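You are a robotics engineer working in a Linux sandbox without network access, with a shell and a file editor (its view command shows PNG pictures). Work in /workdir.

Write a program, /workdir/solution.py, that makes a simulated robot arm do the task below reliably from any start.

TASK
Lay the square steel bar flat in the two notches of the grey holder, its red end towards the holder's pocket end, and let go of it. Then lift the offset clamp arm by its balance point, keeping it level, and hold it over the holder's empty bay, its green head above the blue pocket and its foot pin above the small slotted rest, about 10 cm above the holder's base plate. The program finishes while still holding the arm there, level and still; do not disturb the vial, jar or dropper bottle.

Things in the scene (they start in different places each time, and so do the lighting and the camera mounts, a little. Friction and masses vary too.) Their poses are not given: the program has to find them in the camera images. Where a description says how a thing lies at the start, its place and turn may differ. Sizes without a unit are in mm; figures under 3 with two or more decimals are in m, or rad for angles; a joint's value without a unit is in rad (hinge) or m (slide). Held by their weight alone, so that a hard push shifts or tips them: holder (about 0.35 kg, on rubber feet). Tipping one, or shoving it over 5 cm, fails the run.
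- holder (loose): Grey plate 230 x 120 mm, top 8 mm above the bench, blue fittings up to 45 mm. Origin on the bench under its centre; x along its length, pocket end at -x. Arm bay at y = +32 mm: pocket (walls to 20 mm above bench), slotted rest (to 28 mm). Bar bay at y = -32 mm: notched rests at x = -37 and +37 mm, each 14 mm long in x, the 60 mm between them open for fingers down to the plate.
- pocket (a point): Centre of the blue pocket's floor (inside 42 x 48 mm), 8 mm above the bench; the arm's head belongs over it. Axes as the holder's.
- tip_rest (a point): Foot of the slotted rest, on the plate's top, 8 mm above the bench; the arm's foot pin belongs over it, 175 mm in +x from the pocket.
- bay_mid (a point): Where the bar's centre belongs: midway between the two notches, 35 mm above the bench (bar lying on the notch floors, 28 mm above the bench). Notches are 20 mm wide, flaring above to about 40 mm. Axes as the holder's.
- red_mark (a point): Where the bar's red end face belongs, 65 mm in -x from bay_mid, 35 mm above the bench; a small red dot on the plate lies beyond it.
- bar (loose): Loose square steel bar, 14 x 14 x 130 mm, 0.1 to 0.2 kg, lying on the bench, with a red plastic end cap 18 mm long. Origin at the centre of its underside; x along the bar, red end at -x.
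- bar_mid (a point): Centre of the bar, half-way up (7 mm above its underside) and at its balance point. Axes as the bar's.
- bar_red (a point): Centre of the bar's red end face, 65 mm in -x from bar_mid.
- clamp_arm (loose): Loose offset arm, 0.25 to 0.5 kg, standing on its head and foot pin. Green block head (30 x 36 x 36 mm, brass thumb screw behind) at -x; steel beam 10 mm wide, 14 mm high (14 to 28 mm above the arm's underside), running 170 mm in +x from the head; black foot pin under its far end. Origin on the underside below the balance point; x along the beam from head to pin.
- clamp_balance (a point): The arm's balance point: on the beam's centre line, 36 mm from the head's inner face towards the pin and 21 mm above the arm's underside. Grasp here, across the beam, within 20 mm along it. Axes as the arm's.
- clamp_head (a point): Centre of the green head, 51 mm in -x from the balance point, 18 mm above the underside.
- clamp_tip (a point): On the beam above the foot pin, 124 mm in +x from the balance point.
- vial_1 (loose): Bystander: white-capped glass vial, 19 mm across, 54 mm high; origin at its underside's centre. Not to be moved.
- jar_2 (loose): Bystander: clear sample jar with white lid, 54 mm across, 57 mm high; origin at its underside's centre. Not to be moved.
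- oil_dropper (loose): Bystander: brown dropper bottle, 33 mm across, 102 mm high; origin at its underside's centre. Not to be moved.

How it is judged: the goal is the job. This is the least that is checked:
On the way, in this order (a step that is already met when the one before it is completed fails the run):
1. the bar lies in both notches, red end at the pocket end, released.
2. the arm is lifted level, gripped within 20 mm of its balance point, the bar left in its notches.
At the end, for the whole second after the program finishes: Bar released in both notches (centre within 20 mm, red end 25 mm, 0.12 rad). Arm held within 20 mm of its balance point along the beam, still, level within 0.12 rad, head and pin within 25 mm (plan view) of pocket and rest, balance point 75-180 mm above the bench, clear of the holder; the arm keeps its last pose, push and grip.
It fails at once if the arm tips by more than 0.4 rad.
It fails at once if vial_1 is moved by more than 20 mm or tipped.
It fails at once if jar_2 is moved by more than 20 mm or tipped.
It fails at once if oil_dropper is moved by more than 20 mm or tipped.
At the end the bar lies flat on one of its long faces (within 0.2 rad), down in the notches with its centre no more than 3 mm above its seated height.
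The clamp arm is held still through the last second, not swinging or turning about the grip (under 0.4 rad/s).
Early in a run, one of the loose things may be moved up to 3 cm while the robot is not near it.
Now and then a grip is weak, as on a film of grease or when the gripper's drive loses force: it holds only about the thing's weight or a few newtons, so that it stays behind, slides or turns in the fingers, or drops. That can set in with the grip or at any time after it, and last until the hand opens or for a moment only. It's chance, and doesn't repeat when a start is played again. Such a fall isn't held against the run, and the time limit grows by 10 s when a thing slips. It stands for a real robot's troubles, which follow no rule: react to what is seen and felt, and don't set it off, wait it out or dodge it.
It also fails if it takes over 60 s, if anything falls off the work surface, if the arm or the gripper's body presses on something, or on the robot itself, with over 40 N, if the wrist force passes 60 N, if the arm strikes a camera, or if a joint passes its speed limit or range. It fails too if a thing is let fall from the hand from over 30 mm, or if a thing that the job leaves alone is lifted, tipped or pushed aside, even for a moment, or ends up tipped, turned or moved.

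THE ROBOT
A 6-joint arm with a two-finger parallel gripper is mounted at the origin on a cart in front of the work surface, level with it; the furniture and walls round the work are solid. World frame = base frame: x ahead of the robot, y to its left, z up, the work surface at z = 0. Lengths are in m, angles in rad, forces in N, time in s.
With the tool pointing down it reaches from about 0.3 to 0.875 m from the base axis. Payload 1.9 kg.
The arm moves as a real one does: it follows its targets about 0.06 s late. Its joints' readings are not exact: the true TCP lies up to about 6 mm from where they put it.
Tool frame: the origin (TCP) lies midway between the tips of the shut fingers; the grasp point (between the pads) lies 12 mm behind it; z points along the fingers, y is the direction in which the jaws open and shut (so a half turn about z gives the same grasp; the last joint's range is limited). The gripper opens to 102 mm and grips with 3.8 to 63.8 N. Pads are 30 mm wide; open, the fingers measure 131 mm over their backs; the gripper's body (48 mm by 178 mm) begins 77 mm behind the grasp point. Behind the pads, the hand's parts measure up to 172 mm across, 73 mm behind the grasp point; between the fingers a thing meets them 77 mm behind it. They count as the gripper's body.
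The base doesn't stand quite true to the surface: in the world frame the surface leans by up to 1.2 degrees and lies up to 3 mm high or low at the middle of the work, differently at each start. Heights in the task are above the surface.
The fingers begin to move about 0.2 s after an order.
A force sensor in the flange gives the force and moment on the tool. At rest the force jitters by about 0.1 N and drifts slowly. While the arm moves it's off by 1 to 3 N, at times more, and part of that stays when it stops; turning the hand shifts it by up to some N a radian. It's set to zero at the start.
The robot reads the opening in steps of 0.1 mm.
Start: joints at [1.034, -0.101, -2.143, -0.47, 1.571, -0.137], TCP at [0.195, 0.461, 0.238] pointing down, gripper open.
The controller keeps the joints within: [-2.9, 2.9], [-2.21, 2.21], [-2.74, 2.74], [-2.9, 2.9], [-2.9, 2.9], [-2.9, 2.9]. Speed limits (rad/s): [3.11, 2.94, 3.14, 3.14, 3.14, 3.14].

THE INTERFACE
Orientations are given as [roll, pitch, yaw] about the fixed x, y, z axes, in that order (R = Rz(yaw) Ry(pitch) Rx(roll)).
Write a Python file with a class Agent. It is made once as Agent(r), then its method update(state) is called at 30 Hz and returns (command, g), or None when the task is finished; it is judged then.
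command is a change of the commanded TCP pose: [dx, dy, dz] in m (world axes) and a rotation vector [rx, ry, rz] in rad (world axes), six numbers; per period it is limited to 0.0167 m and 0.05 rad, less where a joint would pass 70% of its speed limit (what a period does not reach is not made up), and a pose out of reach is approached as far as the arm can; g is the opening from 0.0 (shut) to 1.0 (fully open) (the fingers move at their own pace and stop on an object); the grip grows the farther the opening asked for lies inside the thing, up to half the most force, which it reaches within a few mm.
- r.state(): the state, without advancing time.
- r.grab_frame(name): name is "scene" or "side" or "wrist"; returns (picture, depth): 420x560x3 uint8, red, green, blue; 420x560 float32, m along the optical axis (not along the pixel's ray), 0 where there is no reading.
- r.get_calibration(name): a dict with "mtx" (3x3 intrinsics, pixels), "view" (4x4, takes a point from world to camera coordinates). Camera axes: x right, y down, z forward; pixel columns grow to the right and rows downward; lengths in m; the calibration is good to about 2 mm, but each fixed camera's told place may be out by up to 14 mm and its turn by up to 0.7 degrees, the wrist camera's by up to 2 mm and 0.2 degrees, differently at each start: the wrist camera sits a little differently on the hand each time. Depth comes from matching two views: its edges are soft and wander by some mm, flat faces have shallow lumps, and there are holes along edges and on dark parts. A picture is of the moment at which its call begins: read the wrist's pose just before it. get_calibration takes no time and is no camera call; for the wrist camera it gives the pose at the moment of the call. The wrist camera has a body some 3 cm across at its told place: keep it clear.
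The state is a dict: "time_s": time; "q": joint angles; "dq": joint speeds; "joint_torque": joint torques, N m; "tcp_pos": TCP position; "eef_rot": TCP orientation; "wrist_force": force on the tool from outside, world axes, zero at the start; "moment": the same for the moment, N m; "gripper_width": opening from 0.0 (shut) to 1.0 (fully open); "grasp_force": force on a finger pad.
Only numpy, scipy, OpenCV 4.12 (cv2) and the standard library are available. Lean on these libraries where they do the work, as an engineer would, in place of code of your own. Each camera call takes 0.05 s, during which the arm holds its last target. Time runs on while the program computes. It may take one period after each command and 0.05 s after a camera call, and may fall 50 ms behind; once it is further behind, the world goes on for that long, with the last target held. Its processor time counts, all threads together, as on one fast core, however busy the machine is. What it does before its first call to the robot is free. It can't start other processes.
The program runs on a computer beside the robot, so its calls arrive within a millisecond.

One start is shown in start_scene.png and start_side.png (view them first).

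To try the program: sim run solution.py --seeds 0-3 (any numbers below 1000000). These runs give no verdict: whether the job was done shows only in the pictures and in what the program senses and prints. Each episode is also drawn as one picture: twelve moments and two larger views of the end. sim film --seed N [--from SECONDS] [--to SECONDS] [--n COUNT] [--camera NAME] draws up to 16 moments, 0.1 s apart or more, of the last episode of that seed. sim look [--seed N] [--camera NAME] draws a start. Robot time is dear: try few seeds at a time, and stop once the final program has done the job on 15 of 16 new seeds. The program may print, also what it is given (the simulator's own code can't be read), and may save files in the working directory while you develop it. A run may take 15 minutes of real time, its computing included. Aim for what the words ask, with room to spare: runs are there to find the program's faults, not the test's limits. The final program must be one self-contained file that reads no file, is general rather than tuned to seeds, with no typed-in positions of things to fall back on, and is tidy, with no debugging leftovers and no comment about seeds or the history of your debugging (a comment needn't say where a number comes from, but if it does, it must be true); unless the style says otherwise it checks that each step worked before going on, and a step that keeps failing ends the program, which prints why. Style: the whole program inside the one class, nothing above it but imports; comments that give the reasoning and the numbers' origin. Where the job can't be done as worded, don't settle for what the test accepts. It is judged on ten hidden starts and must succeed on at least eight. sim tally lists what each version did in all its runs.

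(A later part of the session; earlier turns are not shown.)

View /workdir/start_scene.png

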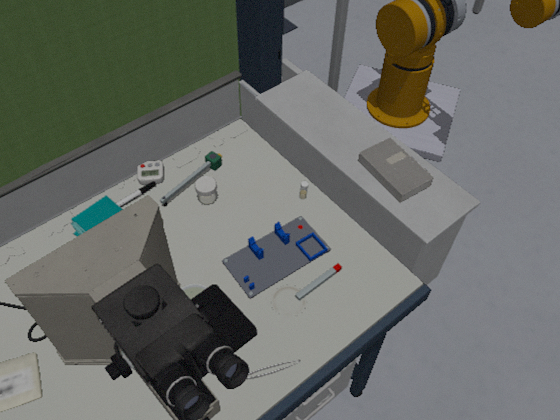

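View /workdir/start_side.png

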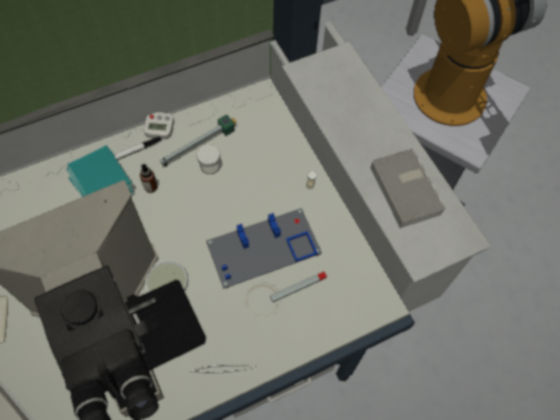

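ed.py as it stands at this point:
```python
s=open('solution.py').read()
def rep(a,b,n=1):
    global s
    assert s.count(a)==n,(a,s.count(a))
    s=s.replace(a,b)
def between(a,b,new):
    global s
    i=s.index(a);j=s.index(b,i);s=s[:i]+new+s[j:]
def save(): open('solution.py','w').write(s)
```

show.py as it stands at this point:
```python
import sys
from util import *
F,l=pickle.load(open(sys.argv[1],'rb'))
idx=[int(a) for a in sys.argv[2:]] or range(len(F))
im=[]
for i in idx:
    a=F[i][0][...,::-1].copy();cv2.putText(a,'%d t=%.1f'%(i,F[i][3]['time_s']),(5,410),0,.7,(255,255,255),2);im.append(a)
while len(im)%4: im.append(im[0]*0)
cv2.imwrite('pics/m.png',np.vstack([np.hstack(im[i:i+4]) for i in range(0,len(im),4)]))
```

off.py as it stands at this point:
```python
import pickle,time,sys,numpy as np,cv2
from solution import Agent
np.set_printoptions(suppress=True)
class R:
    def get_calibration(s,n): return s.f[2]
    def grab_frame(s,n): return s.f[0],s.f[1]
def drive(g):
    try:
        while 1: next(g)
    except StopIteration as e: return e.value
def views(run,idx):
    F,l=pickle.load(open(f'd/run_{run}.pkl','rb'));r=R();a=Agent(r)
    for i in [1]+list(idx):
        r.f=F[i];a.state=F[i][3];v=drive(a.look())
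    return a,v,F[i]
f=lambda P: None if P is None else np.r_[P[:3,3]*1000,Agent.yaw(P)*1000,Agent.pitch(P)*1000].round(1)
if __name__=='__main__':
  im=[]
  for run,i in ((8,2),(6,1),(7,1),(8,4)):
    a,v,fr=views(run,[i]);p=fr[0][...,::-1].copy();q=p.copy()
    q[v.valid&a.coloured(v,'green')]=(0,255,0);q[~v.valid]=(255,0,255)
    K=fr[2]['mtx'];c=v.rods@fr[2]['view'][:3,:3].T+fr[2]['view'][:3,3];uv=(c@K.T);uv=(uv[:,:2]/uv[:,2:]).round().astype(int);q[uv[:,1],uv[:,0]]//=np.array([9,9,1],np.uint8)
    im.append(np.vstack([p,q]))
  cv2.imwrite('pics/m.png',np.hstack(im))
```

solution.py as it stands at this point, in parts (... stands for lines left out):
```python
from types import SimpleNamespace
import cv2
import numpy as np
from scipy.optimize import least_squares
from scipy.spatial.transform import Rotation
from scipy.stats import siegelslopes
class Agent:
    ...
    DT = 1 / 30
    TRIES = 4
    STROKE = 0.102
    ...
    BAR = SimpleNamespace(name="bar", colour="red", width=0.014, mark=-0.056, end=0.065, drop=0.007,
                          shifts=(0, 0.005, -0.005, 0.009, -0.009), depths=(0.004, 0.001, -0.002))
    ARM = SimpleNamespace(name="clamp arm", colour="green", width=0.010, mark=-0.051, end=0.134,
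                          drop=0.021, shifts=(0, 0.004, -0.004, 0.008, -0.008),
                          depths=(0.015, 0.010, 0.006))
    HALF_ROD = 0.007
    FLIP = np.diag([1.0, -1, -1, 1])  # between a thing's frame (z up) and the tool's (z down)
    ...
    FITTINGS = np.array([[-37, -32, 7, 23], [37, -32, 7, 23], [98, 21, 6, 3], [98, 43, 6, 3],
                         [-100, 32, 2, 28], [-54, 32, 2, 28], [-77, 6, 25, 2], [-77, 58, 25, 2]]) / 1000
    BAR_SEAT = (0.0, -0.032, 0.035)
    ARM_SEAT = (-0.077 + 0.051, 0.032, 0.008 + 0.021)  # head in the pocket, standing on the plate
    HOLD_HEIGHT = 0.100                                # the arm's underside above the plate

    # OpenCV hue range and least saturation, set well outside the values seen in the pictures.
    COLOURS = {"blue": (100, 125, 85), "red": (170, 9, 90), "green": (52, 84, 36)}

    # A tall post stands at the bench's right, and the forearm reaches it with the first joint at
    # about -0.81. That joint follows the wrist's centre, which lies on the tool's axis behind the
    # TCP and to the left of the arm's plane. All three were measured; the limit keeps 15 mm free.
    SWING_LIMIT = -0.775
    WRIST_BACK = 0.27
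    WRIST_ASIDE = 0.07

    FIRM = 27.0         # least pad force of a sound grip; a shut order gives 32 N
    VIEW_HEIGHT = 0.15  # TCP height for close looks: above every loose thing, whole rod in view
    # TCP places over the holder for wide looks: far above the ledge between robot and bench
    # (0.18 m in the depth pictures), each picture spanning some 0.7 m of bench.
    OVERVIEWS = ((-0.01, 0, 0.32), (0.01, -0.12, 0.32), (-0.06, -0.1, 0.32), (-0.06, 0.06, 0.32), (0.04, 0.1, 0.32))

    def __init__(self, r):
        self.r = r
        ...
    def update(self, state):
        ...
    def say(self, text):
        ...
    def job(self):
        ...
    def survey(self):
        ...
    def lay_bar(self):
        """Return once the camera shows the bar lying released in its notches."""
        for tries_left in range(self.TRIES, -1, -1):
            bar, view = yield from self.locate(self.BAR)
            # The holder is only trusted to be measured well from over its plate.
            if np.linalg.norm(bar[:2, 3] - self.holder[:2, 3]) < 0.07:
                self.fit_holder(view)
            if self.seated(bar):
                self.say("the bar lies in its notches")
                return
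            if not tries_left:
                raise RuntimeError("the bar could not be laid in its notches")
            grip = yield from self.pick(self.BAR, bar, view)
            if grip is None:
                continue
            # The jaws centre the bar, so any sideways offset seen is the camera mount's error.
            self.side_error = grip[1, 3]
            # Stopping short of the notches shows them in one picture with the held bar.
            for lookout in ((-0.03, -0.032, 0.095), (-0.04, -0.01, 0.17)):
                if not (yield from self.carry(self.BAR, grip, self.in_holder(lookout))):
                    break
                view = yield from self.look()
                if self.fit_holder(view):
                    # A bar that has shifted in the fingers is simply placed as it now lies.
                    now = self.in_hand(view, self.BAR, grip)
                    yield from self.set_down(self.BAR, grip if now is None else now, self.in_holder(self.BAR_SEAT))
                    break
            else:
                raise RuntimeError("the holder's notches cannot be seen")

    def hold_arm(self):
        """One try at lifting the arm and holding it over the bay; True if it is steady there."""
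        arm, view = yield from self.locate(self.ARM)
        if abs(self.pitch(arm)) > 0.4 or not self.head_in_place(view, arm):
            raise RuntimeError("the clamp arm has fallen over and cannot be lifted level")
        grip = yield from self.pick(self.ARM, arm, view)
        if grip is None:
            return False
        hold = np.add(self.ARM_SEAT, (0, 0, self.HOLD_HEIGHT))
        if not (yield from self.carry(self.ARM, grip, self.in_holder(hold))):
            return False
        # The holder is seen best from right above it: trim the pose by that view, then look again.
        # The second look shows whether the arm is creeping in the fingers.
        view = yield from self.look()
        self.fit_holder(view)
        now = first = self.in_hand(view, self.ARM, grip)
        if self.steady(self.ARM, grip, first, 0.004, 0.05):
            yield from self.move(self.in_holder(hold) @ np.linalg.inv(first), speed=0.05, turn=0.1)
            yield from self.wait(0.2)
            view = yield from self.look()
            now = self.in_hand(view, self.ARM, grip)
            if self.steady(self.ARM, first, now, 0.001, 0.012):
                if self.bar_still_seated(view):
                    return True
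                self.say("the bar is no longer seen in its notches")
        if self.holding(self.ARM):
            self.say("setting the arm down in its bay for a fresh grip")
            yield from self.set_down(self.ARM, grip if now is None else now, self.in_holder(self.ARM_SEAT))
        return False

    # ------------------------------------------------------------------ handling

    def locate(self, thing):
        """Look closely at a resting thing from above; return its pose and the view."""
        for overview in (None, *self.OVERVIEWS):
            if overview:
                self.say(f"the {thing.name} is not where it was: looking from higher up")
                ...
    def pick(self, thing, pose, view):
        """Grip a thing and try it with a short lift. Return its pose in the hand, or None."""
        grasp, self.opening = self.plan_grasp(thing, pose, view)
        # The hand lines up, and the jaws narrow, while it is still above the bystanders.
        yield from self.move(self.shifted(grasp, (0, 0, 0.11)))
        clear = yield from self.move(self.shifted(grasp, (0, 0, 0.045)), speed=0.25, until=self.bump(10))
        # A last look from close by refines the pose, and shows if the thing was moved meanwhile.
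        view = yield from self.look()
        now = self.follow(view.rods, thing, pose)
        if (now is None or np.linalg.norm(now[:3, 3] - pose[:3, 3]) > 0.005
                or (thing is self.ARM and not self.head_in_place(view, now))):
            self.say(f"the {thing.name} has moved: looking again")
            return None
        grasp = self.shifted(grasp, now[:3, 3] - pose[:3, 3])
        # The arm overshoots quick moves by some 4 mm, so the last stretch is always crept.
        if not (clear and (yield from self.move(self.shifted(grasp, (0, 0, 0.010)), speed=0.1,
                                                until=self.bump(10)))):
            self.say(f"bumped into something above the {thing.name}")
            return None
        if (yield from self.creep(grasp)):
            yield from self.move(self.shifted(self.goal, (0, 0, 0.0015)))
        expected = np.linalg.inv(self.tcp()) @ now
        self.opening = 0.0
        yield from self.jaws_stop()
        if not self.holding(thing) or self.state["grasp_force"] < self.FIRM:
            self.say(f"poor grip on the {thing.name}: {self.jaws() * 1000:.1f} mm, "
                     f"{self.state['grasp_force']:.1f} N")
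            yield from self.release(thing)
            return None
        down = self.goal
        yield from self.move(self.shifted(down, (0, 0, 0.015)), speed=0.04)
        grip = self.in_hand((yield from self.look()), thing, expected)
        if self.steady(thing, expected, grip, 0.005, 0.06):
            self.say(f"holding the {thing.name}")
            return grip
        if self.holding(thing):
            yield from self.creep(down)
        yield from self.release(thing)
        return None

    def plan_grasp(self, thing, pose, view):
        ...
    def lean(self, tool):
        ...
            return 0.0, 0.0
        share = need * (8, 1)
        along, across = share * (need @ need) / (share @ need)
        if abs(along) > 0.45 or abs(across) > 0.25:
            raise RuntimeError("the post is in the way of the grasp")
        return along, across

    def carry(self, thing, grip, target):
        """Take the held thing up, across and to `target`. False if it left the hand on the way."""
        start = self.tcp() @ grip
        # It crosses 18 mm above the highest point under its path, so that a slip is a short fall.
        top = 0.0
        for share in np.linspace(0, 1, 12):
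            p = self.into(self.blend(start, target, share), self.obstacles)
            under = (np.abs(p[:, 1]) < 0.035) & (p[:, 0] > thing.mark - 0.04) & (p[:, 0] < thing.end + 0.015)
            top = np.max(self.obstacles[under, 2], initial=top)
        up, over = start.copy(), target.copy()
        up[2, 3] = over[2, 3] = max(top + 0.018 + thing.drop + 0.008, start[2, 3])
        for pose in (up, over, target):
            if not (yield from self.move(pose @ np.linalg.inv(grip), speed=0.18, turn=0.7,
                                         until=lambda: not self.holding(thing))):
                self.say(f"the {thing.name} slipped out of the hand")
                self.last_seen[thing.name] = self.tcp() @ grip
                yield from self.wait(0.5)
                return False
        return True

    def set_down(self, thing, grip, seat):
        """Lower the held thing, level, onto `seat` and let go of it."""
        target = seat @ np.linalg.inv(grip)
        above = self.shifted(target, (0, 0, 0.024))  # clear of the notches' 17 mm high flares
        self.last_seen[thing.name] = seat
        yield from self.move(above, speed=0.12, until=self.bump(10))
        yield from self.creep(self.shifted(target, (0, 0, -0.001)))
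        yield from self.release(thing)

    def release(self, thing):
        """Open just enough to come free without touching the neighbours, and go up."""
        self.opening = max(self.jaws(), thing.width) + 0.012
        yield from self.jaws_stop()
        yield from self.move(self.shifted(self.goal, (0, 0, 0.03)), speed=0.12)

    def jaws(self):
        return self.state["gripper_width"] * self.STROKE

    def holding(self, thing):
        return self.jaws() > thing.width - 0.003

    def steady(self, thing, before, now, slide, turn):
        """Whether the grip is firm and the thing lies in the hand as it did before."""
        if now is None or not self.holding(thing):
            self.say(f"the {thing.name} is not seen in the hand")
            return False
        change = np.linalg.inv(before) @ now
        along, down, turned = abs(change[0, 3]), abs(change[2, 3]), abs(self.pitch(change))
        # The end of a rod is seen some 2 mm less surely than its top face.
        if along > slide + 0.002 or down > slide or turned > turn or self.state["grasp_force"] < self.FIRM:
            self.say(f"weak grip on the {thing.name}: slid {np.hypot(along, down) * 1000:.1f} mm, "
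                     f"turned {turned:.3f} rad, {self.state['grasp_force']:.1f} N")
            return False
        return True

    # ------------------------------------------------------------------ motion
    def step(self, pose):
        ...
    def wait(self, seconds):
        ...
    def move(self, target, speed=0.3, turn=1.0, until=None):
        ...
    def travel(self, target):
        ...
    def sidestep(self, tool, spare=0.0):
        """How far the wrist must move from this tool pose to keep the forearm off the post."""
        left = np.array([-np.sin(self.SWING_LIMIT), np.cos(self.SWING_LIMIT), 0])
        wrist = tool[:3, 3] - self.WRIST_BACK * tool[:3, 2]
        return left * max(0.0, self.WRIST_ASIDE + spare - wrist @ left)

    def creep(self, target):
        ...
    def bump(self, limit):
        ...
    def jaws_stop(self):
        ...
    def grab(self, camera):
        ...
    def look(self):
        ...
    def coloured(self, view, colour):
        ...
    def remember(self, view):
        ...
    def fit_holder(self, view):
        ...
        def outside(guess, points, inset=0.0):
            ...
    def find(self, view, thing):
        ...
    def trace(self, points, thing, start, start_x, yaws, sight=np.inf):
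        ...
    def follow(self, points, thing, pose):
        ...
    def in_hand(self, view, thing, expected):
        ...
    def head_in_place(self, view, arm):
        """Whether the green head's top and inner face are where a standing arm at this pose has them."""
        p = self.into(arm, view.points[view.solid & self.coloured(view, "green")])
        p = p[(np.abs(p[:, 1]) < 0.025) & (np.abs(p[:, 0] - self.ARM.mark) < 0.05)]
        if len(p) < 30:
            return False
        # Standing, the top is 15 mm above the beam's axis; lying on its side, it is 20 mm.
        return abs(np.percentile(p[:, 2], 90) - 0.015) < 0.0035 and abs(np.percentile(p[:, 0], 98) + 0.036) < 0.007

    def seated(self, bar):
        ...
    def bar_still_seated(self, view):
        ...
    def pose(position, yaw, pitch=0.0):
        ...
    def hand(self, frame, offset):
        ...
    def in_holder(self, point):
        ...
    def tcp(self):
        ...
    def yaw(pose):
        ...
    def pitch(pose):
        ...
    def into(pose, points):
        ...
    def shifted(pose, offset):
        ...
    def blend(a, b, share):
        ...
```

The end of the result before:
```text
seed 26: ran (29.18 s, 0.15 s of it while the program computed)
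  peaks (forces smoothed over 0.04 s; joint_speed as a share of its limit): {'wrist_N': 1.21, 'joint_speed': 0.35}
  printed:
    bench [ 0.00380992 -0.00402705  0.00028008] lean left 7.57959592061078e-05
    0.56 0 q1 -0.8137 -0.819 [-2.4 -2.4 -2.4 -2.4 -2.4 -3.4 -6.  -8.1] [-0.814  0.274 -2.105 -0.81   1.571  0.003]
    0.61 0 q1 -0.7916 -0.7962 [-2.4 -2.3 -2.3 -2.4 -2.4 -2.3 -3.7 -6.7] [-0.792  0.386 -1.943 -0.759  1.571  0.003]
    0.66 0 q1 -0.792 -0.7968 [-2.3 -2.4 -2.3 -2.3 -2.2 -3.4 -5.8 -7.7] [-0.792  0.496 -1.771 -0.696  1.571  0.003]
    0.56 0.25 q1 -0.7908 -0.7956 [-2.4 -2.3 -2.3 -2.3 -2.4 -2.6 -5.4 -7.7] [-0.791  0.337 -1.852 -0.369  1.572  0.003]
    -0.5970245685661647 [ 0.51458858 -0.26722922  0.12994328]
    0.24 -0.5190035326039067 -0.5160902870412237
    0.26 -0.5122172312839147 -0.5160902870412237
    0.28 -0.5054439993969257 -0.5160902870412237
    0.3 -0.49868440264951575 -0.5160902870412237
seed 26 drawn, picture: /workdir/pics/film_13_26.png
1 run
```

```bash
cd /workdir; python3 - <<'E'
from ed import *
between("    # A tall post stands","    FIRM",'''    # A tall post stands at the bench's right; the forearm touches it with the first joint at -0.79.
    # That joint follows the wrist's centre, which lies on the tool's axis behind the TCP and to the
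    # left of the arm's plane. All three were measured on the robot; the limit keeps 9 mm free.
    SWING_LIMIT = -0.77
    WRIST_BACK = 0.24
    WRIST_ASIDE = 0.07

''')
rep('''        return left * max(0.0, self.WRIST_ASIDE''','''        if self.bench is not None:
            # The post leans with the bench; the wrist is some 1.4 times as far from the base.
            spare -= 1.4 * wrist[2] * (self.bench[:2] @ left[:2])
        return left * max(0.0, self.WRIST_ASIDE''')
save()
w=open('wrap.txt').read().replace("open {o:.3f}')","open {o:.3f} lean {np.round(s.lean(s.hand(p,(0,0,0))),3)}')")
w=w.replace("print(n);","""print(n,'min q1',round(min(x[0]['q'][0] for x in s.log),3),'weak',[(round(x[0]['time_s'],1),round(x[0]['grasp_force'],1)) for i,x in enumerate(s.log) if i>22 and all(y[2]==0 for y in s.log[i-22:i+1]) and x[0]['grasp_force']<29][::4][:25]);""")
open('wrap.txt','w').write(w)
E
cat solution.py wrap.txt > dev.py; sim run dev.py --seeds 35,67,108 | grep -v -e 'find bar'
```

```text
seed 35: ran (28.54 s, 0.14 s of it while the program computed)
  peaks (forces smoothed over 0.04 s; joint_speed as a share of its limit): {'wrist_N': 5.93, 'joint_speed': 0.33}
  printed:
      3.5 s    holder True [555.7, -199.1, 4.2, -227.9, -0.0]
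      3.5 s    find clamp arm [431.1, -377.0, 21.9, -263.1, 0.7]
      5.4 s    plan [0.0, 0.0, -4.0] open 0.038 lean [0. 0.]
      8.1 s    creep touch=False err [-0.8  0.2  0.2]
      9.4 s    inhand bar [0.5, 0.4, -3.6, 0.0, 8.5] F=31.9 w=13.8
      9.4 s  holding the bar
     13.2 s    holder True [539.0, -180.8, 3.8, -230.2, -0.0]
     13.2 s    inhand bar [0.5, 0.5, -3.5, 0.0, 6.3] F=31.9 w=13.8
     15.0 s    creep touch=True err [ 0.4 -0.3  1.2]
     17.3 s    holder True [539.3, -179.9, 3.9, -224.9, -0.0]
     17.3 s    seated True [-0.1, -0.5, 0.4, -0.8, -1.4]
     17.3 s  the bar lies in its notches
     18.7 s    find clamp arm [430.2, -379.6, 22.9, -259.9, 2.8]
     18.7 s    head True 929 0.0154 -0.0337
     18.7 s    plan [-2.4, -0.1, -9.7] open 0.034 lean [ 0.239 -0.053]
     20.2 s    head True 1480 0.0159 -0.0337
     21.5 s    creep touch=False err [-0.4  0.8  0.3]
     22.9 s    inhand clamp arm [0.5, 0.5, -10.3, 0.0, -240.8] F=31.6 w=10.0
     22.9 s  holding the clamp arm
     26.5 s    holder True [538.9, -178.8, 3.9, -224.8, -0.0]
     26.5 s    inhand clamp arm [0.5, 0.6, -10.2, 0.0, -242.1] F=31.6 w=10.0
     27.2 s    inhand clamp arm [0.5, 0.8, -10.3, 0.0, -240.5] F=31.6 w=10.0
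     27.2 s    seated True [0.4, -1.2, 0.3, -8.6, 0.4]
     27.2 s  done: the bar is in its notches and the arm is held over its bay
    d/run_10.pkl min q1 -0.778 weak []
seed 67: ran (27.44 s, 0.17 s of it while the program computed)
  peaks (forces smoothed over 0.04 s; joint_speed as a share of its limit): {'wrist_N': 5.45, 'joint_speed': 0.35}
  printed:
      3.4 s    holder True [507.0, -195.8, 4.1, -487.6, -0.0]
      3.4 s    find clamp arm [458.2, -385.4, 22.5, -811.6, -0.6]
      5.2 s    plan [0.0, -0.0, -4.0] open 0.030 lean [0. 0.]
      7.9 s    creep touch=False err [-1.   0.3  0.3]
      9.2 s    inhand bar [0.4, 1.1, -3.3, 0.0, 6.6] F=31.9 w=13.8
      9.2 s  holding the bar
     12.3 s    holder True [507.6, -197.6, 3.4, -488.6, -0.0]
     12.3 s    inhand bar [0.9, 1.4, -3.2, 0.0, 4.2] F=31.9 w=13.8
     14.3 s    creep touch=True err [ 0.3 -0.5  1.2]
     16.5 s    holder True [507.8, -197.3, 3.7, -486.4, -0.0]
     16.5 s    seated True [0.6, 0.2, 0.4, -7.2, -0.1]
     16.5 s  the bar lies in its notches
     17.8 s    find clamp arm [458.3, -386.1, 23.1, -808.3, -1.1]
     17.8 s    head True 888 0.0156 -0.0343
     17.8 s    plan [0.4, -0.1, -12.0] open 0.034 lean [-0.031 -0.101]
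     19.3 s    head True 998 0.0158 -0.0338
     20.6 s    creep touch=False err [-0.7  1.   0.2]
     21.9 s    inhand clamp arm [1.1, 1.0, -11.2, 0.0, 33.1] F=31.9 w=10.3
     21.9 s  holding the clamp arm
     25.4 s    holder True [507.6, -195.7, 3.2, -489.0, -0.0]
     25.4 s    inhand clamp arm [1.1, 1.4, -11.2, 0.0, 33.8] F=31.9 w=10.3
     26.1 s    inhand clamp arm [1.1, 1.4, -11.2, 0.0, 33.6] F=31.9 w=10.3
     26.1 s    seated True [0.5, -0.7, 0.4, -2.1, -2.8]
     26.1 s  done: the bar is in its notches and the arm is held over its bay
    d/run_12.pkl min q1 -0.775 weak []
seed 108: ran (28.61 s, 0.14 s of it while the program computed)
  peaks (forces smoothed over 0.04 s; joint_speed as a share of its limit): {'wrist_N': 6.19, 'joint_speed': 0.33}
  printed:
      3.2 s    holder True [542.7, -174.6, 6.6, -469.6, -0.0]
      3.2 s    find clamp arm [447.6, -373.2, 22.5, -403.8, 19.9]
      5.2 s    plan [-0.1, 0.0, -4.0] open 0.038 lean [0. 0.]
      7.9 s    creep touch=False err [-0.4  0.   0.2]
      9.2 s    inhand bar [-0.1, 0.1, -3.5, 0.0, -13.9] F=31.8 w=13.8
      9.2 s  holding the bar
     13.2 s    holder True [543.2, -176.4, 5.9, -468.8, -0.0]
     13.2 s    inhand bar [0.1, -0.1, -3.5, 0.0, -14.0] F=31.8 w=13.8
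     15.1 s    creep touch=True err [ 0.6 -0.3  1.1]
     17.4 s    holder True [543.4, -176.2, 6.1, -466.6, -0.0]
     17.4 s    seated True [0.2, 0.5, 0.3, -12.5, -0.6]
     17.4 s  the bar lies in its notches
     18.8 s    find clamp arm [449.3, -376.6, 23.5, -396.7, 19.6]
     18.8 s    head True 684 0.0153 -0.0358
     18.8 s    plan [-1.7, -0.4, -12.1] open 0.020 lean [ 0.12  -0.038]
     20.3 s    head True 850 0.0149 -0.0347
     21.5 s    creep touch=False err [-0.6  0.8  0.4]
     22.9 s    inhand clamp arm [1.0, -0.0, -11.5, 0.0, -138.6] F=31.9 w=10.0
     22.9 s  holding the clamp arm
     26.6 s    holder True [543.0, -174.6, 6.1, -473.5, -0.0]
     26.6 s    inhand clamp arm [1.0, 0.2, -11.5, 0.0, -138.4] F=31.9 w=10.0
     27.3 s    inhand clamp arm [0.9, 0.1, -11.6, 0.0, -137.2] F=31.9 w=10.0
     27.3 s    seated True [0.6, -0.5, 0.3, -3.0, -2.1]
     27.3 s  done: the bar is in its notches and the arm is held over its bay
    d/run_11.pkl min q1 -0.784 weak []
seed 35 drawn, picture: /workdir/pics/film_16_35.png
seed 67 drawn, picture: /workdir/pics/film_16_67.png
seed 108 drawn, picture: /workdir/pics/film_16_108.png
3 run
```

```bash
cd /workdir; python3 show.py d/run_11.pkl 7 8 9 11; cp pics/m.png pics/w.png; python3 show.py d/run_12.pkl 7 8 9 11;python3 -c "
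import cv2,numpy as np
cv2.imwrite('pics/m.png',np.vstack([cv2.imread('pics/w.png'),cv2.imread('pics/m.png')]))"
```

View /workdir/pics/m.png

View /workdir/pics/film_16_35.png

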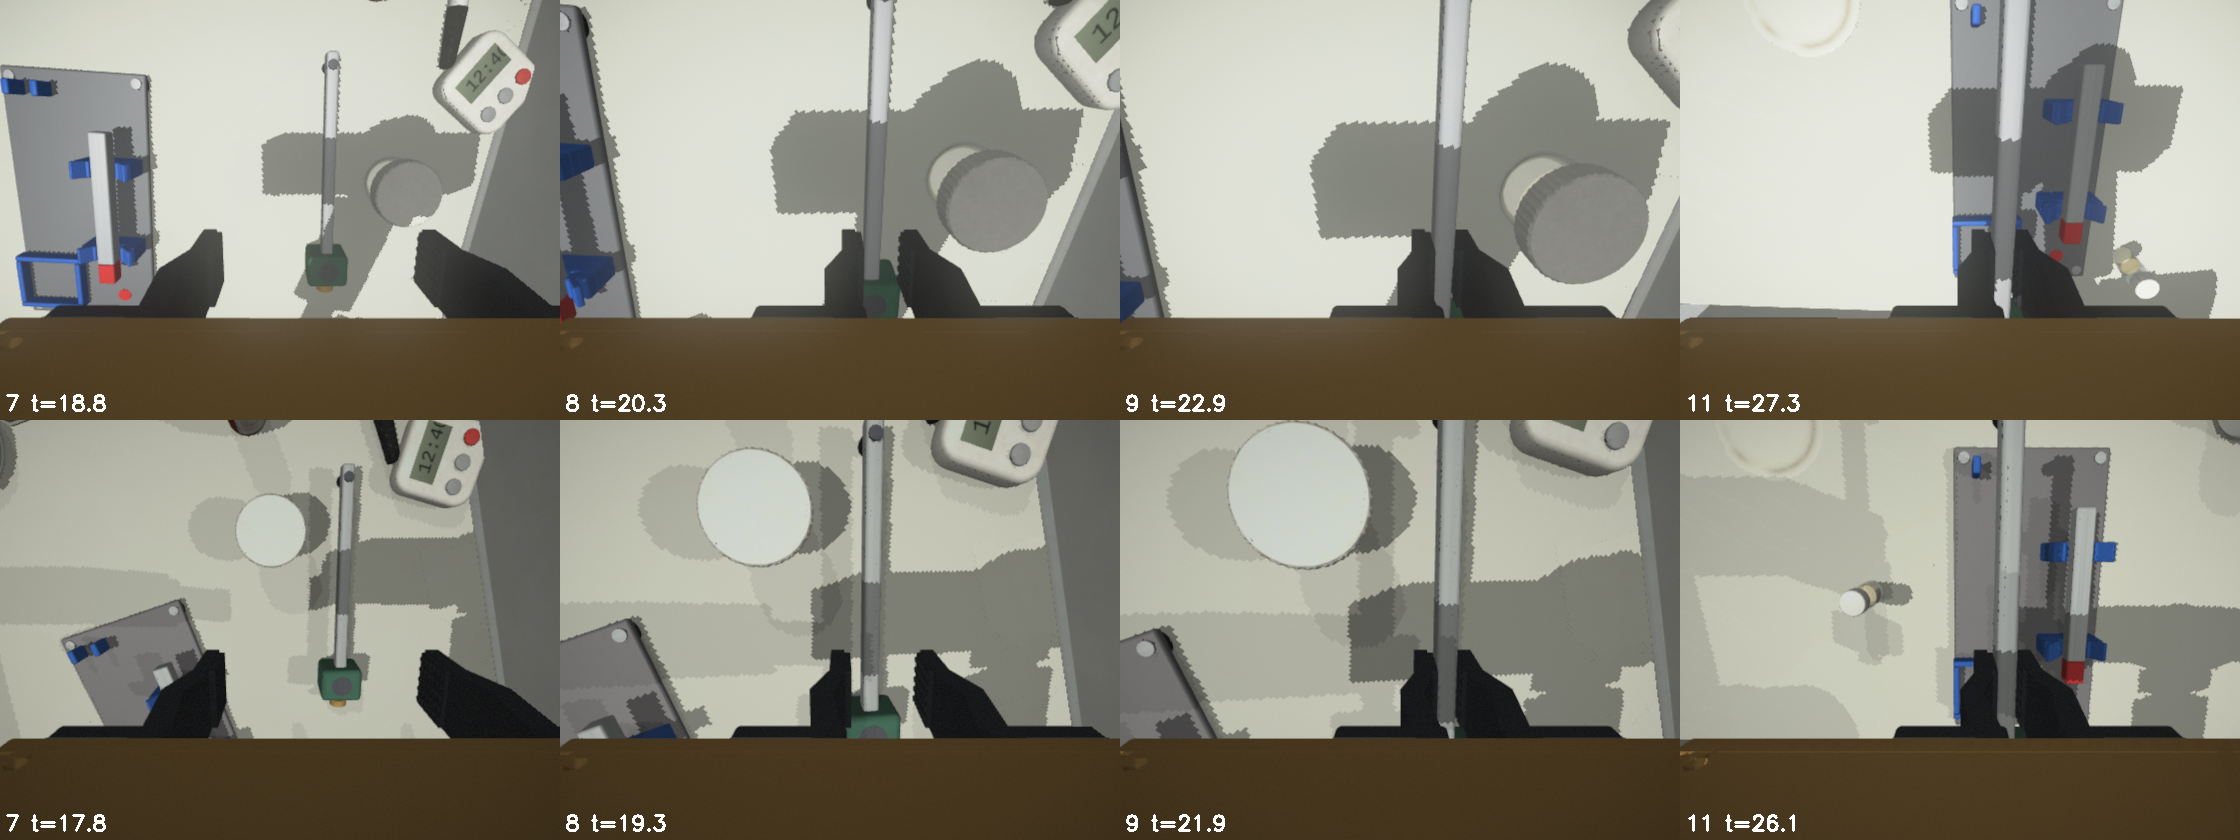

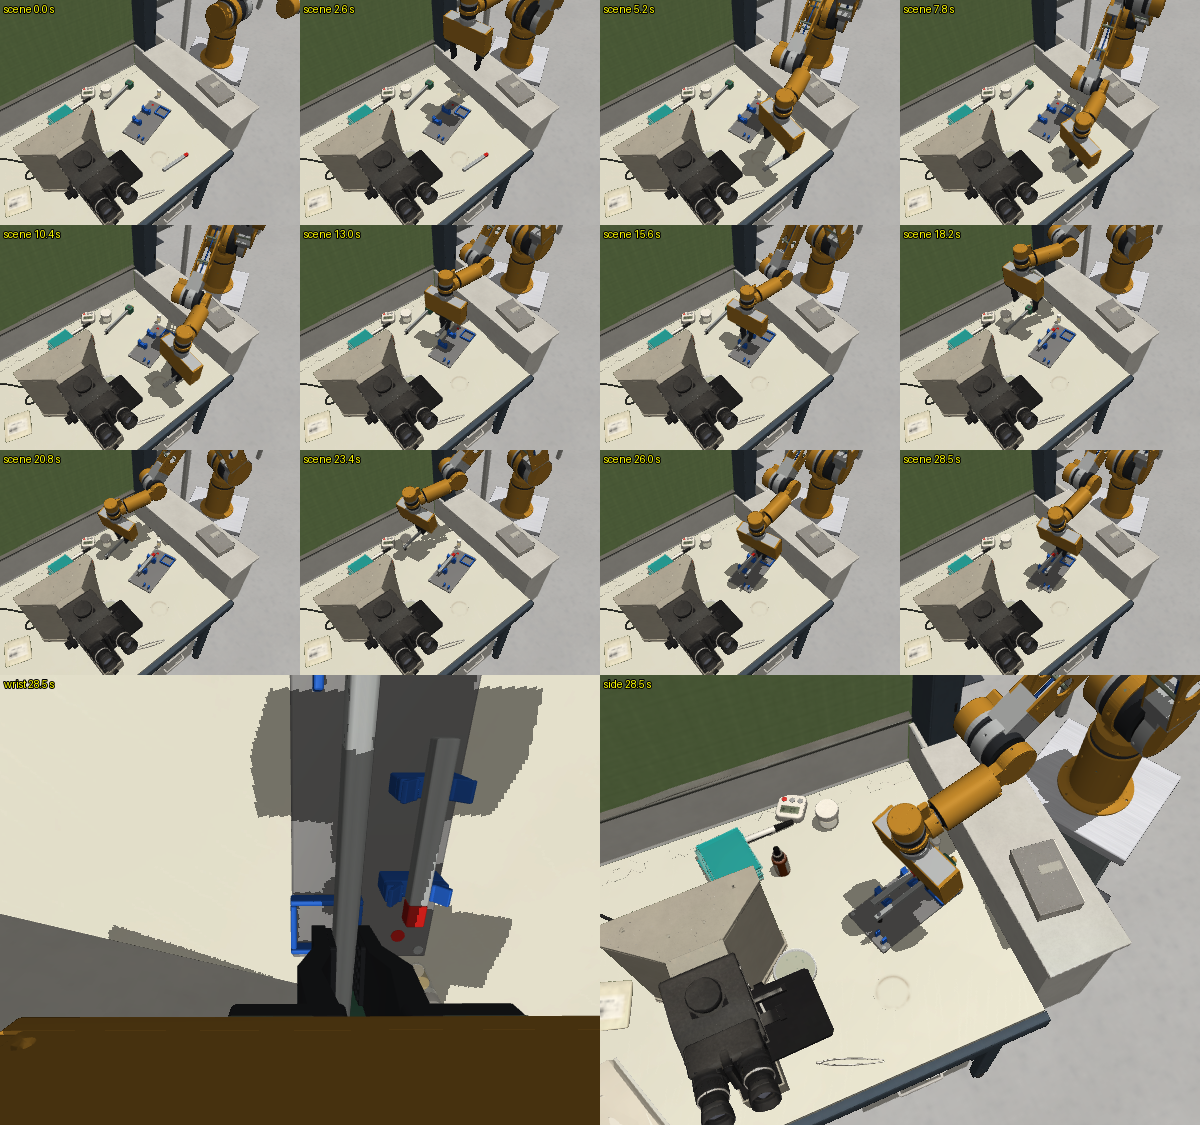

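```bash
cd /workdir; python3 - <<'E'
from ed import *
between("    def carry(","    def release(",'''    def carry(self, thing, grip, target):
        """Take the held thing up, across and to `target`. False if it is not in the hand after that.

        If the grip weakens in the first half of the way, the thing goes back to where it lay. In the
        second half it goes on, but no higher, for the caller to set it down."""
        start, rest = self.tcp() @ grip, self.last_seen[thing.name]
        # It crosses some 25 mm above the highest point under its path, so that a slip is a short fall.
        top = 0.0
        for share in np.linspace(0, 1, 12):
            p = self.into(self.blend(start, target, share), self.obstacles)
            under = (np.abs(p[:, 1]) < 0.035) & (p[:, 0] > thing.mark - 0.04) & (p[:, 0] < thing.end + 0.015)
            top = np.max(self.obstacles[under, 2], initial=top)
        up, over, end = (pose @ np.linalg.inv(grip) for pose in (start, target, target))
        up[2, 3] = over[2, 3] = max(top + 0.025 + thing.drop, start[2, 3]) + up[2, 3] - start[2, 3]

        def turn_back():
            behind, ahead = (np.linalg.norm((self.goal - pose)[:2, 3]) for pose in (up, over))
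            return not self.holding(thing) or (not self.firm() and behind < ahead)

        if ((yield from self.move(up, speed=0.15, until=turn_back))
                and (yield from self.move(over, speed=0.18, turn=0.7, until=turn_back))):
            yield from self.move(end, speed=0.15, until=lambda: not self.firm())
        elif self.holding(thing):
            self.say(f"the grip on the {thing.name} is giving way: putting it back")
            up[2, 3] = self.goal[2, 3]
            yield from self.move(up, speed=0.18, turn=0.7)
            yield from self.set_down(thing, grip, rest @ self.roll(start))
            return False
        return not (yield from self.dropped(thing, grip))

    def set_down(self, thing, grip, seat):
        """Lower the held thing onto `seat` and let go of it."""
        target = seat @ np.linalg.inv(grip)
        above = self.shifted(target, (0, 0, 0.024))  # clear of the notches' 17 mm high flares
        bump = self.bump(10)
        yield from self.move(above, speed=0.12, until=lambda: bump() or not self.holding(thing))
        if not (yield from self.dropped(thing, grip)):
            self.last_seen[thing.name] = seat
            yield from self.creep(self.shifted(target, (0, 0, -0.001)))
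            yield from self.release(thing)

    def dropped(self, thing, grip):
        """If the jaws have shut on nothing, note where the thing fell and let it come to rest."""
        if self.holding(thing):
            return False
        self.say(f"the {thing.name} slipped out of the hand")
        self.last_seen[thing.name] = self.tcp() @ grip
        yield from self.wait(0.4)
        return True

''')
rep("yield from self.set_down(thing, grip, rest @ self.roll(start))","yield from self.set_down(thing, grip, self.shifted(start, (0, 0, -self.TEST_LIFT)))")
rep("start, rest = self.tcp() @ grip, self.last_seen[thing.name]","start = self.tcp() @ grip")
rep("self.shifted(down, (0, 0, 0.015))","self.shifted(down, (0, 0, self.TEST_LIFT))")
rep("    VIEW_HEIGHT = 0.15 ","    TEST_LIFT = 0.015   # a new grip is tried at a height from which a fall does no harm\n    VIEW_HEIGHT = 0.15 ")
rep('''    def holding(self, thing):
        return self.jaws() > thing.width - 0.003
''','''    def holding(self, thing):
        return self.jaws() > thing.width - 0.003

    def firm(self):
        return self.state["grasp_force"] > self.FIRM
''')
rep('''turned > turn or self.state["grasp_force"] < self.FIRM''','turned > turn or not self.firm()')
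rep('''if not self.holding(thing) or self.state["grasp_force"] < self.FIRM:''','''if abs(self.jaws() - thing.width) > 0.003 or not self.firm():''')
between("            # Stopping short of the notches","    def hold_arm",'''            # Stopping 30 mm short of the notches shows them in one picture with the held bar.
            if not (yield from self.carry(self.BAR, grip, self.in_holder((-0.03, -0.032, 0.095)))):
                continue
            view = yield from self.look()
            if not self.fit_holder(view):
                yield from self.move(self.in_holder((-0.04, -0.01, 0.17)) @ np.linalg.inv(grip), speed=0.15)
                view = yield from self.look()
                if not self.fit_holder(view):
                    raise RuntimeError("the holder's notches cannot be seen")
            # A bar that has shifted in the fingers is simply placed as it now lies.
            now = self.in_hand(view, self.BAR, grip)
            yield from self.set_down(self.BAR, grip if now is None else now, self.in_holder(self.BAR_SEAT))

''')
between("        if self.holding(self.ARM):\n            self.say(\"setting","    # ------------------------------------------------------------------ handling",
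'''        self.say("setting the clamp arm down in its bay for a fresh grip")
        yield from self.set_down(self.ARM, grip if now is None else now, self.in_holder(self.ARM_SEAT))
        return False

''')
rep("abs(np.percentile(p[:, 2], 90) - 0.015) < 0.0035","np.percentile(p[:, 2], 90) < 0.0195")
save()
E
python3 - <<'E'
from off import *
for run in (4,5,6,7,8,9,10,11,12):
    F,l=pickle.load(open(f'd/run_{run}.pkl','rb'))
    k=max(i for i in range(1,len(l)) if l[i][2]==0 and l[i-1][2]>0)
    g=lambda a,b,n:np.mean([x[0][n] for x in l[k+a:k+b]],0)
    dF=g(36,39,'wrist_force')-g(2,5,'wrist_force');dM=g(36,39,'moment')-g(2,5,'moment');y=l[k][0]['eef_rot'][2]
    print(run,dF.round(2),dM.round(4),'ahead mm',round(1000*(dM@(-np.sin(y),np.cos(y),0))/-dF[2],1))
E
cat solution.py wrap.txt > f1.py; cat >> f1.py <<'E'
    # injected: pad force sags to a few N at chosen moments, until the hand opens
    n=0;weak=False;t0=None
    def carry(s,t,g,p):
        s.n+=1;s.t0=s.state['time_s']+{1:1.0,3:.3,4:2.0}.get(s.n,999);s.w=t.width
        return (yield from super().carry(t,g,p))
    def fault(s,st,out):
        if s.opening>0: s.weak=False
        if s.t0 and st['time_s']>s.t0: s.weak=True;s.t0=None;s.say('INJECT')
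        return (out[0],(s.w-.0005)/.102) if s.weak else out
E
sim run f1.py --seeds 3 | grep -v -e 'head True' -e 'holder True'
```

```text
4 [ 0.35  0.38 -3.91] [0.0033 0.024  0.0056] ahead mm 6.1
5 [-0.08 -0.61 -4.34] [-0.0018  0.003   0.0116] ahead mm 0.1
6 [-0.38 -0.21 -3.2 ] [ 0.019   0.0059 -0.0113] ahead mm 5.9
7 [-0.29 -0.2  -5.14] [-0.0069 -0.0133  0.0048] ahead mm -2.9
8 [-0.02  0.02 -4.4 ] [ 0.0087 -0.0187 -0.0105] ahead mm -2.3
9 [ 0.    0.23 -3.73] [ 0.0021 -0.0067 -0.0068] ahead mm -1.3
10 [-0.07  0.18 -4.85] [ 0.0042 -0.1873  0.0235] ahead mm -37.1
11 [-0.56  0.08 -3.61] [ 0.0041 -0.0757 -0.0105] ahead mm -18.9
12 [ 0.17 -0.05 -3.53] [ 0.0787 -0.0241 -0.0136] ahead mm 11.4
seed 3: ran (31.93 s, 0.15 s of it while the program computed)
  peaks (forces smoothed over 0.04 s; joint_speed as a share of its limit): {'wrist_N': 5.98, 'joint_speed': 0.31}
  printed:
      3.3 s    find bar [628.3, -57.1, 12.4, -439.1, 22.9]
      3.3 s    find clamp arm [483.9, -243.9, 20.0, -500.3, 23.6]
      5.0 s    find bar [609.1, -56.4, 11.4, -455.4, 14.5]
      5.0 s    plan [-0.1, -0.0, -4.0] open 0.038 lean [0. 0.]
      7.8 s    creep touch=False err [-0.9  0.5  0.3]
      9.1 s    inhand bar [1.2, 0.8, 12.4, 0.0, -19.9] F=0.0 w=0.4
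      9.1 s  the bar is not seen in the hand
     11.6 s    find bar [608.8, -58.1, 11.3, -462.0, 18.6]
     11.6 s    plan [-0.1, 0.0, -4.0] open 0.038 lean [0. 0.]
     14.3 s    creep touch=False err [-0.9  0.3  0.3]
     15.6 s    inhand bar [0.3, 0.2, -3.2, 0.0, -25.0] F=31.8 w=13.8
     15.6 s  holding the bar
     16.6 s  INJECT
     17.7 s    inhand bar [0.7, 0.4, -3.2, 0.0, -23.4] F=17.0 w=13.9
     19.5 s    creep touch=True err [ 0.5 -0.3  1.3]
     21.8 s    find bar [575.8, -185.4, 38.3, -384.7, 20.5]
     21.8 s    seated True [0.2, 0.4, 0.5, -10.6, -1.3]
     21.8 s  the bar lies in its notches
     23.0 s    find clamp arm [485.3, -247.0, 21.2, -498.7, 20.6]
     23.0 s    plan [-0.3, 0.2, -15.0] open 0.034 lean [0. 0.]
     25.7 s    creep touch=False err [-0.9  1.   0.2]
     27.0 s    inhand clamp arm [1.2, 0.3, -14.1, 0.0, -18.4] F=31.9 w=9.9
     27.0 s  holding the clamp arm
     29.9 s    inhand clamp arm [1.2, 0.3, -14.2, 0.0, -18.0] F=31.9 w=9.9
     30.6 s    inhand clamp arm [1.2, 0.3, -14.0, 0.0, -20.3] F=31.9 w=9.9
     30.6 s    seated True [0.3, -0.8, 0.4, 3.3, -0.1]
     30.6 s  done: the bar is in its notches and the arm is held over its bay
    d/run_13.pkl min q1 -0.598 weak [(8.5, 25.2), (8.7, 14.7), (8.8, 0.0), (8.9, 0.0), (9.1, 0.0), (17.0, 17.0), (17.1, 17.0), (17.2, 17.0), (17.4, 17.0), (17.5, 17.0), (17.6, 17.0), (17.8, 17.0), (18.0, 17.0), (18.1, 17.0), (18.2, 17.0), (18.4, 17.0), (18.5, 17.0), (18.6, 17.0), (18.8, 17.0), (18.9, 17.0), (19.0, 17.0), (19.2, 17.0), (19.3, 17.0), (19.4, 17.0)]
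seed 3 drawn, picture: /workdir/pics/film_17_3.png
1 run
```

```bash
cd /workdir; sed -i 's/{1:1.0,3:.3,4:2.0}/{2:.5,3:1.7}/; s/s.w-.0005/s.w-.00005/' f1.py
cat solution.py wrap.txt > f2.py; cat >> f2.py <<'E'
    # injected: the first set-down leaves the bar askew, leaning on the pocket's wall
    n=0
    def set_down(s,t,g,seat):
        s.n+=1
        if s.n==1:
            seat=s.in_holder((-.015,.035,.0265))@s.pose((0,0,0),.3)
            yield from s.move(s.shifted(seat,(0,0,.07))@np.linalg.inv(g))
        yield from super().set_down(t,g,seat)
E
(sim run f1.py --seeds 4; sim run f2.py --seeds 5) | grep -v -e 'head True' -e 'holder True'| cut -c1-250
```

```text
seed 4: ran (48.68 s, 0.17 s of it while the program computed)
  peaks (forces smoothed over 0.04 s; joint_speed as a share of its limit): {'wrist_N': 5.72, 'joint_speed': 0.29}
  printed:
      3.4 s    find bar [708.6, 54.6, 11.4, -604.5, -1.6]
      3.4 s    find clamp arm [491.3, -198.6, 26.5, -316.6, -6.8]
      5.2 s    find bar [699.6, 70.9, 10.7, -595.6, -7.6]
      5.2 s    plan [0.0, -0.0, -4.0] open 0.038 lean [0. 0.]
      8.0 s    creep touch=False err [-0.6  0.3  0.1]
      9.4 s    inhand bar [1.0, 0.1, -3.8, 0.0, 3.9] F=31.9 w=13.9
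      9.4 s  holding the bar
     12.8 s    inhand bar [0.5, 0.1, -3.6, 0.0, 0.5] F=31.9 w=13.9
     14.8 s    creep touch=True err [ 0.8 -0.3  1.1]
     17.1 s    find bar [630.4, -165.9, 40.5, -568.8, -4.3]
     17.1 s    seated True [0.9, 0.4, 0.4, 2.9, -0.1]
     17.1 s  the bar lies in its notches
     18.4 s    find clamp arm [490.7, -200.9, 27.0, -320.1, -4.5]
     18.4 s    plan [0.1, 0.1, -15.0] open 0.034 lean [0. 0.]
     21.0 s    creep touch=False err [-1.   0.8  0.2]
     22.4 s    inhand clamp arm [1.1, 0.1, -14.1, 0.0, 5.7] F=31.9 w=9.9
     22.4 s  holding the clamp arm
     22.9 s  INJECT
     23.1 s  the grip on the clamp arm is giving way: putting it back
     24.8 s    creep touch=True err [-0.1  0.2  3.2]
     27.9 s    find bar [631.1, -166.2, 40.5, -567.0, -2.9]
     27.9 s    seated True [1.6, 0.5, 0.4, 5.7, 1.4]
     27.9 s  the bar lies in its notches
     29.2 s    find clamp arm [491.8, -201.0, 26.8, -319.6, -1.9]
     29.2 s    plan [0.0, 0.1, -15.0] open 0.034 lean [0. 0.]
     31.9 s    creep touch=False err [-0.9  0.9  0.2]
     33.2 s    inhand clamp arm [1.1, 0.0, -14.0, 0.0, 5.3] F=31.9 w=9.9
     33.2 s  holding the clamp arm
     34.9 s  INJECT
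     35.8 s    inhand clamp arm [1.1, 0.1, -13.9, 0.0, 5.0] F=1.9 w=10.0
     35.8 s  weak grip on the clamp arm: slid 0.1 mm, turned 0.000 rad, 1.9 N
     35.8 s  setting the clamp arm down in its bay for a fresh grip
     37.4 s    creep touch=True err [0.2 0.4 2.4]
     40.1 s    find bar [630.2, -165.6, 40.5, -573.8, -5.3]
     40.1 s    seated True [0.6, 0.6, 0.4, -3.4, -1.0]
     40.1 s  the bar lies in its notches
     41.1 s    find clamp arm [642.8, -95.6, 35.1, -569.2, -12.8]
     41.1 s    plan [0.2, 0.1, -15.0] open 0.034 lean [0. 0.]
     43.8 s    creep touch=False err [-0.8  0.2  0.3]
     45.1 s    inhand clamp arm [0.8, 0.2, -14.1, 0.0, 14.4] F=31.9 w=9.9
     45.1 s  holding the clamp arm
     46.6 s    inhand clamp arm [0.8, 0.3, -14.2, 0.0, 14.7] F=31.9 w=9.9
     47.3 s    inhand clamp arm [0.8, 0.1, -14.2, 0.0, 15.2] F=31.9 w=9.9
     47.3 s    seated True [0.5, -0.3, 0.3, -4.0, 1.2]
     47.3 s  done: the bar is in its notches and the arm is held over its bay
    d/run_14.pkl min q1 -0.519 weak [(23.1, 18.0), (23.2, 1.9), (23.4, 1.9), (23.5, 1.9), (23.6, 1.9), (23.8, 1.9), (23.9, 1.9), (24.0, 1.9), (24.2, 1.9), (24.3, 1.9), (24.4, 1.9), (24.6, 1.9), (24.7, 1.9), (35.2, 2.6), (35.3, 1.9), (35.5, 1.9), (35.
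seed 4 drawn, picture: /workdir/pics/film_18_4.png
1 run
seed 5: ran (38.29 s, 0.16 s of it while the program computed)
  peaks (forces smoothed over 0.04 s; joint_speed as a share of its limit): {'wrist_N': 5.89, 'joint_speed': 0.36}
  printed:
      3.2 s    find bar [676.7, -41.0, 13.3, -758.9, -8.8]
      3.2 s    find clamp arm [470.0, -346.3, 19.5, -674.2, -4.0]
      5.0 s    find bar [675.1, -40.0, 12.7, -751.9, -9.5]
      5.0 s    plan [0.0, 0.0, -4.0] open 0.038 lean [0. 0.]
      7.7 s    creep touch=False err [-0.7  0.1  0.2]
      9.0 s    inhand bar [0.5, 0.7, -3.9, 0.0, 11.8] F=31.8 w=13.8
      9.0 s  holding the bar
     11.7 s    inhand bar [0.5, 0.8, -4.0, 0.0, 12.3] F=31.8 w=13.8
     14.3 s    creep touch=True err [ 0.7 -0.2  1.4]
     16.6 s    find bar [600.1, -94.5, 27.0, -191.2, -110.2]
     16.6 s    plan [0.4, 0.7, -4.0] open 0.038 lean [0. 0.]
     19.2 s    creep touch=False err [-0.6  0.2  0.3]
     20.5 s    inhand bar [-0.3, 0.6, -3.5, 0.0, 114.5] F=31.7 w=13.8
     20.5 s  holding the bar
     22.5 s    inhand bar [-0.2, 0.8, -3.3, 0.0, 108.8] F=31.7 w=13.8
     24.5 s    creep touch=True err [ 0.7 -0.3  1.2]
     26.7 s    find bar [580.4, -160.3, 38.6, -494.8, -3.1]
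     26.7 s    seated True [-0.4, 0.2, 0.4, 2.7, -0.5]
     26.7 s  the bar lies in its notches
     28.2 s    find clamp arm [469.9, -350.0, 20.9, -667.0, -4.7]
     28.2 s    plan [0.1, 0.6, -15.0] open 0.034 lean [0. 0.]
     30.9 s    creep touch=False err [-0.8  0.9  0. ]
     32.3 s    inhand clamp arm [1.1, 0.7, -14.1, 0.0, 2.7] F=31.8 w=9.9
     32.3 s  holding the clamp arm
     36.3 s    inhand clamp arm [1.1, 0.7, -14.1, 0.0, 2.7] F=31.8 w=9.9
     36.9 s    inhand clamp arm [1.1, 0.9, -14.1, 0.0, 3.5] F=31.8 w=9.9
     36.9 s    seated True [0.7, -0.3, 0.2, -12.6, 1.4]
     36.9 s  done: the bar is in its notches and the arm is held over its bay
    d/run_15.pkl min q1 -0.757 weak []
seed 5 drawn, picture: /workdir/pics/film_19_5.png
1 run
```

View /workdir/pics/film_18_4.png

```bash
cd /workdir; python3 - <<'E'
from off import *
import glob
# colour margins of the three colours in all saved wrist frames
for run in range(2,16):
    F,l=pickle.load(open(f'd/run_{run}.pkl','rb'));r=R();a=Agent(r);out=[]
    for fr in F[1:]:
        r.f=fr;a.state=fr[3];v=drive(a.look());P=a.find(v,a.ARM)
        if P is not None:
            q=a.into(P,v.points);m=v.solid&(abs(q[...,0]+.051)<.012)&(abs(abs(q[...,1])-.013)<.002)&(q[...,2]>.011)
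            if m.sum()>5: out.append(('g',np.median(v.hsv[m],0).astype(int).tolist()))
        P=a.find(v,a.BAR)
        if P is not None:
            q=a.into(P,v.points);m=v.solid&(abs(q[...,0]+.056)<.005)&(abs(q[...,1])<.004)
            if m.sum()>5: out.append(('r',np.median(v.hsv[m],0).astype(int).tolist()))
    g=np.array([x[1] for x in out if x[0]=='g']);rr=np.array([x[1] for x in out if x[0]=='r'])
    print(run,'green',(g.min(0),g.max(0)) if len(g) else None,'red',rr.min(0),rr.max(0))
E
```

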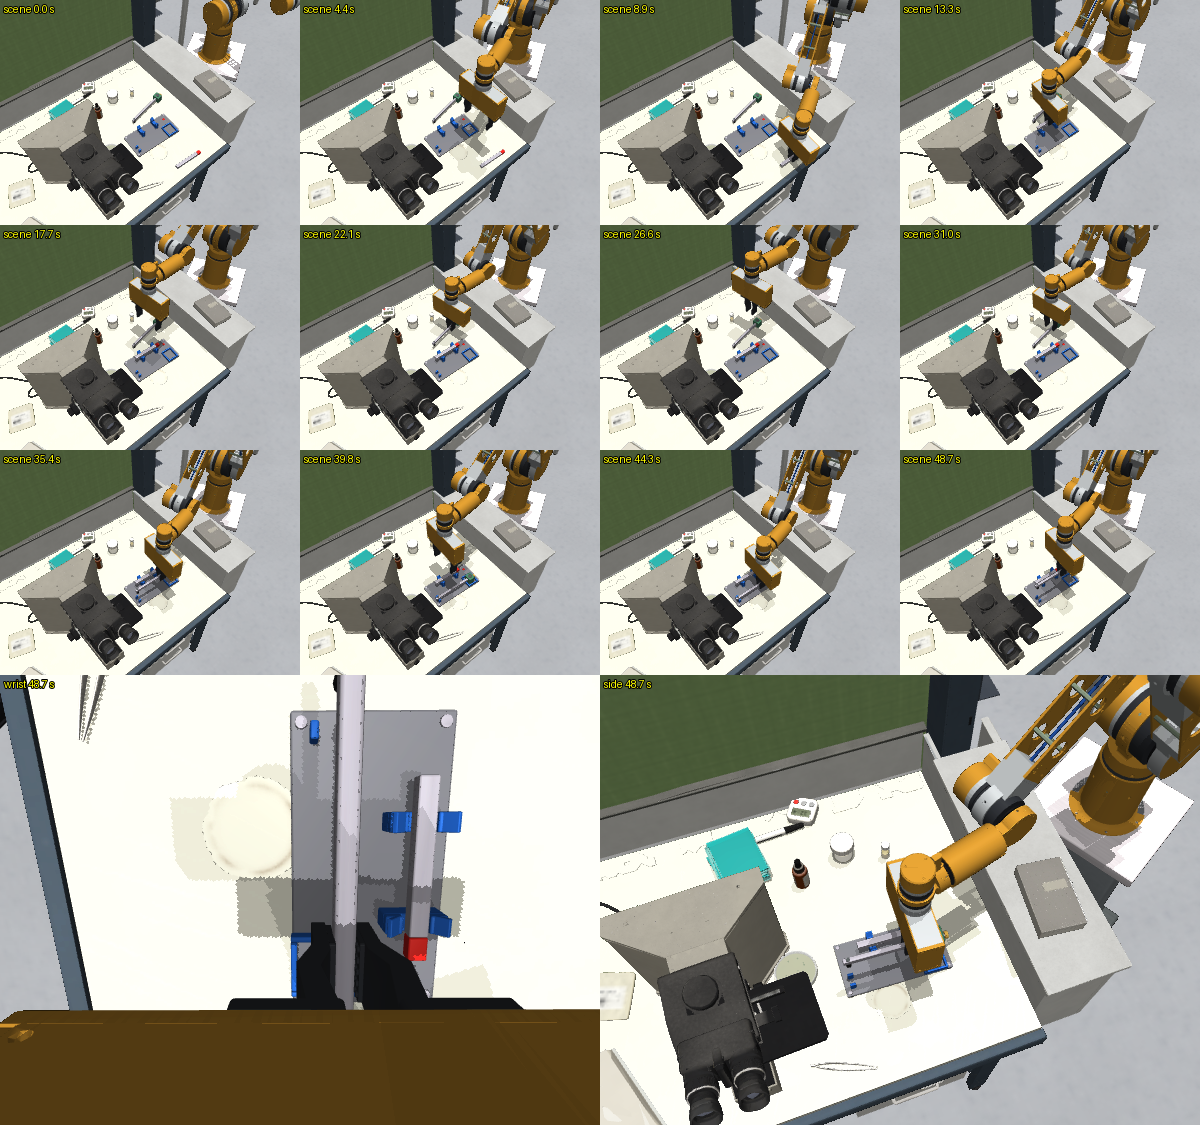

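```text
2 green (array([66, 55, 81]), array([ 70,  79, 130])) red [  1 136 118] [  2 177 206]
3 green None red [  1 140 125] [  1 170 218]
4 green (array([72, 90, 72]), array([ 72,  91, 111])) red [  1 181 134] [  1 185 205]
5 green (array([ 76,  94, 122]), array([ 76,  95, 125])) red [  1 173 135] [  1 183 208]
6 green (array([75, 91, 86]), array([ 75,  92, 127])) red [  1 171 121] [  1 182 211]
7 green (array([75, 89, 90]), array([ 76,  92, 143])) red [  1 161 145] [  1 182 233]
8 green (array([ 75,  89, 128]), array([ 75,  90, 133])) red [  1 125 119] [  2 183 216]
9 green (array([75, 86, 82]), array([ 76,  91, 126])) red [  1 178 122] [  1 183 207]
10 green (array([ 75,  92, 121]), array([ 75,  92, 128])) red [  0 174 107] [  1 181 214]
11 green (array([67, 46, 90]), array([ 73,  79, 134])) red [  0 149 132] [  1 170 228]
12 green (array([74, 86, 70]), array([ 75,  91, 106])) red [  1 178 116] [  1 185 189]
13 green (array([ 74,  87, 137]), array([ 74,  91, 143])) red [  1 171 101] [  1 180 222]
14 green (array([ 72,  72, 100]), array([ 73,  88, 140])) red [  0 161 150] [  1 180 217]
15 green (array([ 73,  94, 135]), array([ 73,  94, 148])) red [  1 169 219] [  1 180 225]
```

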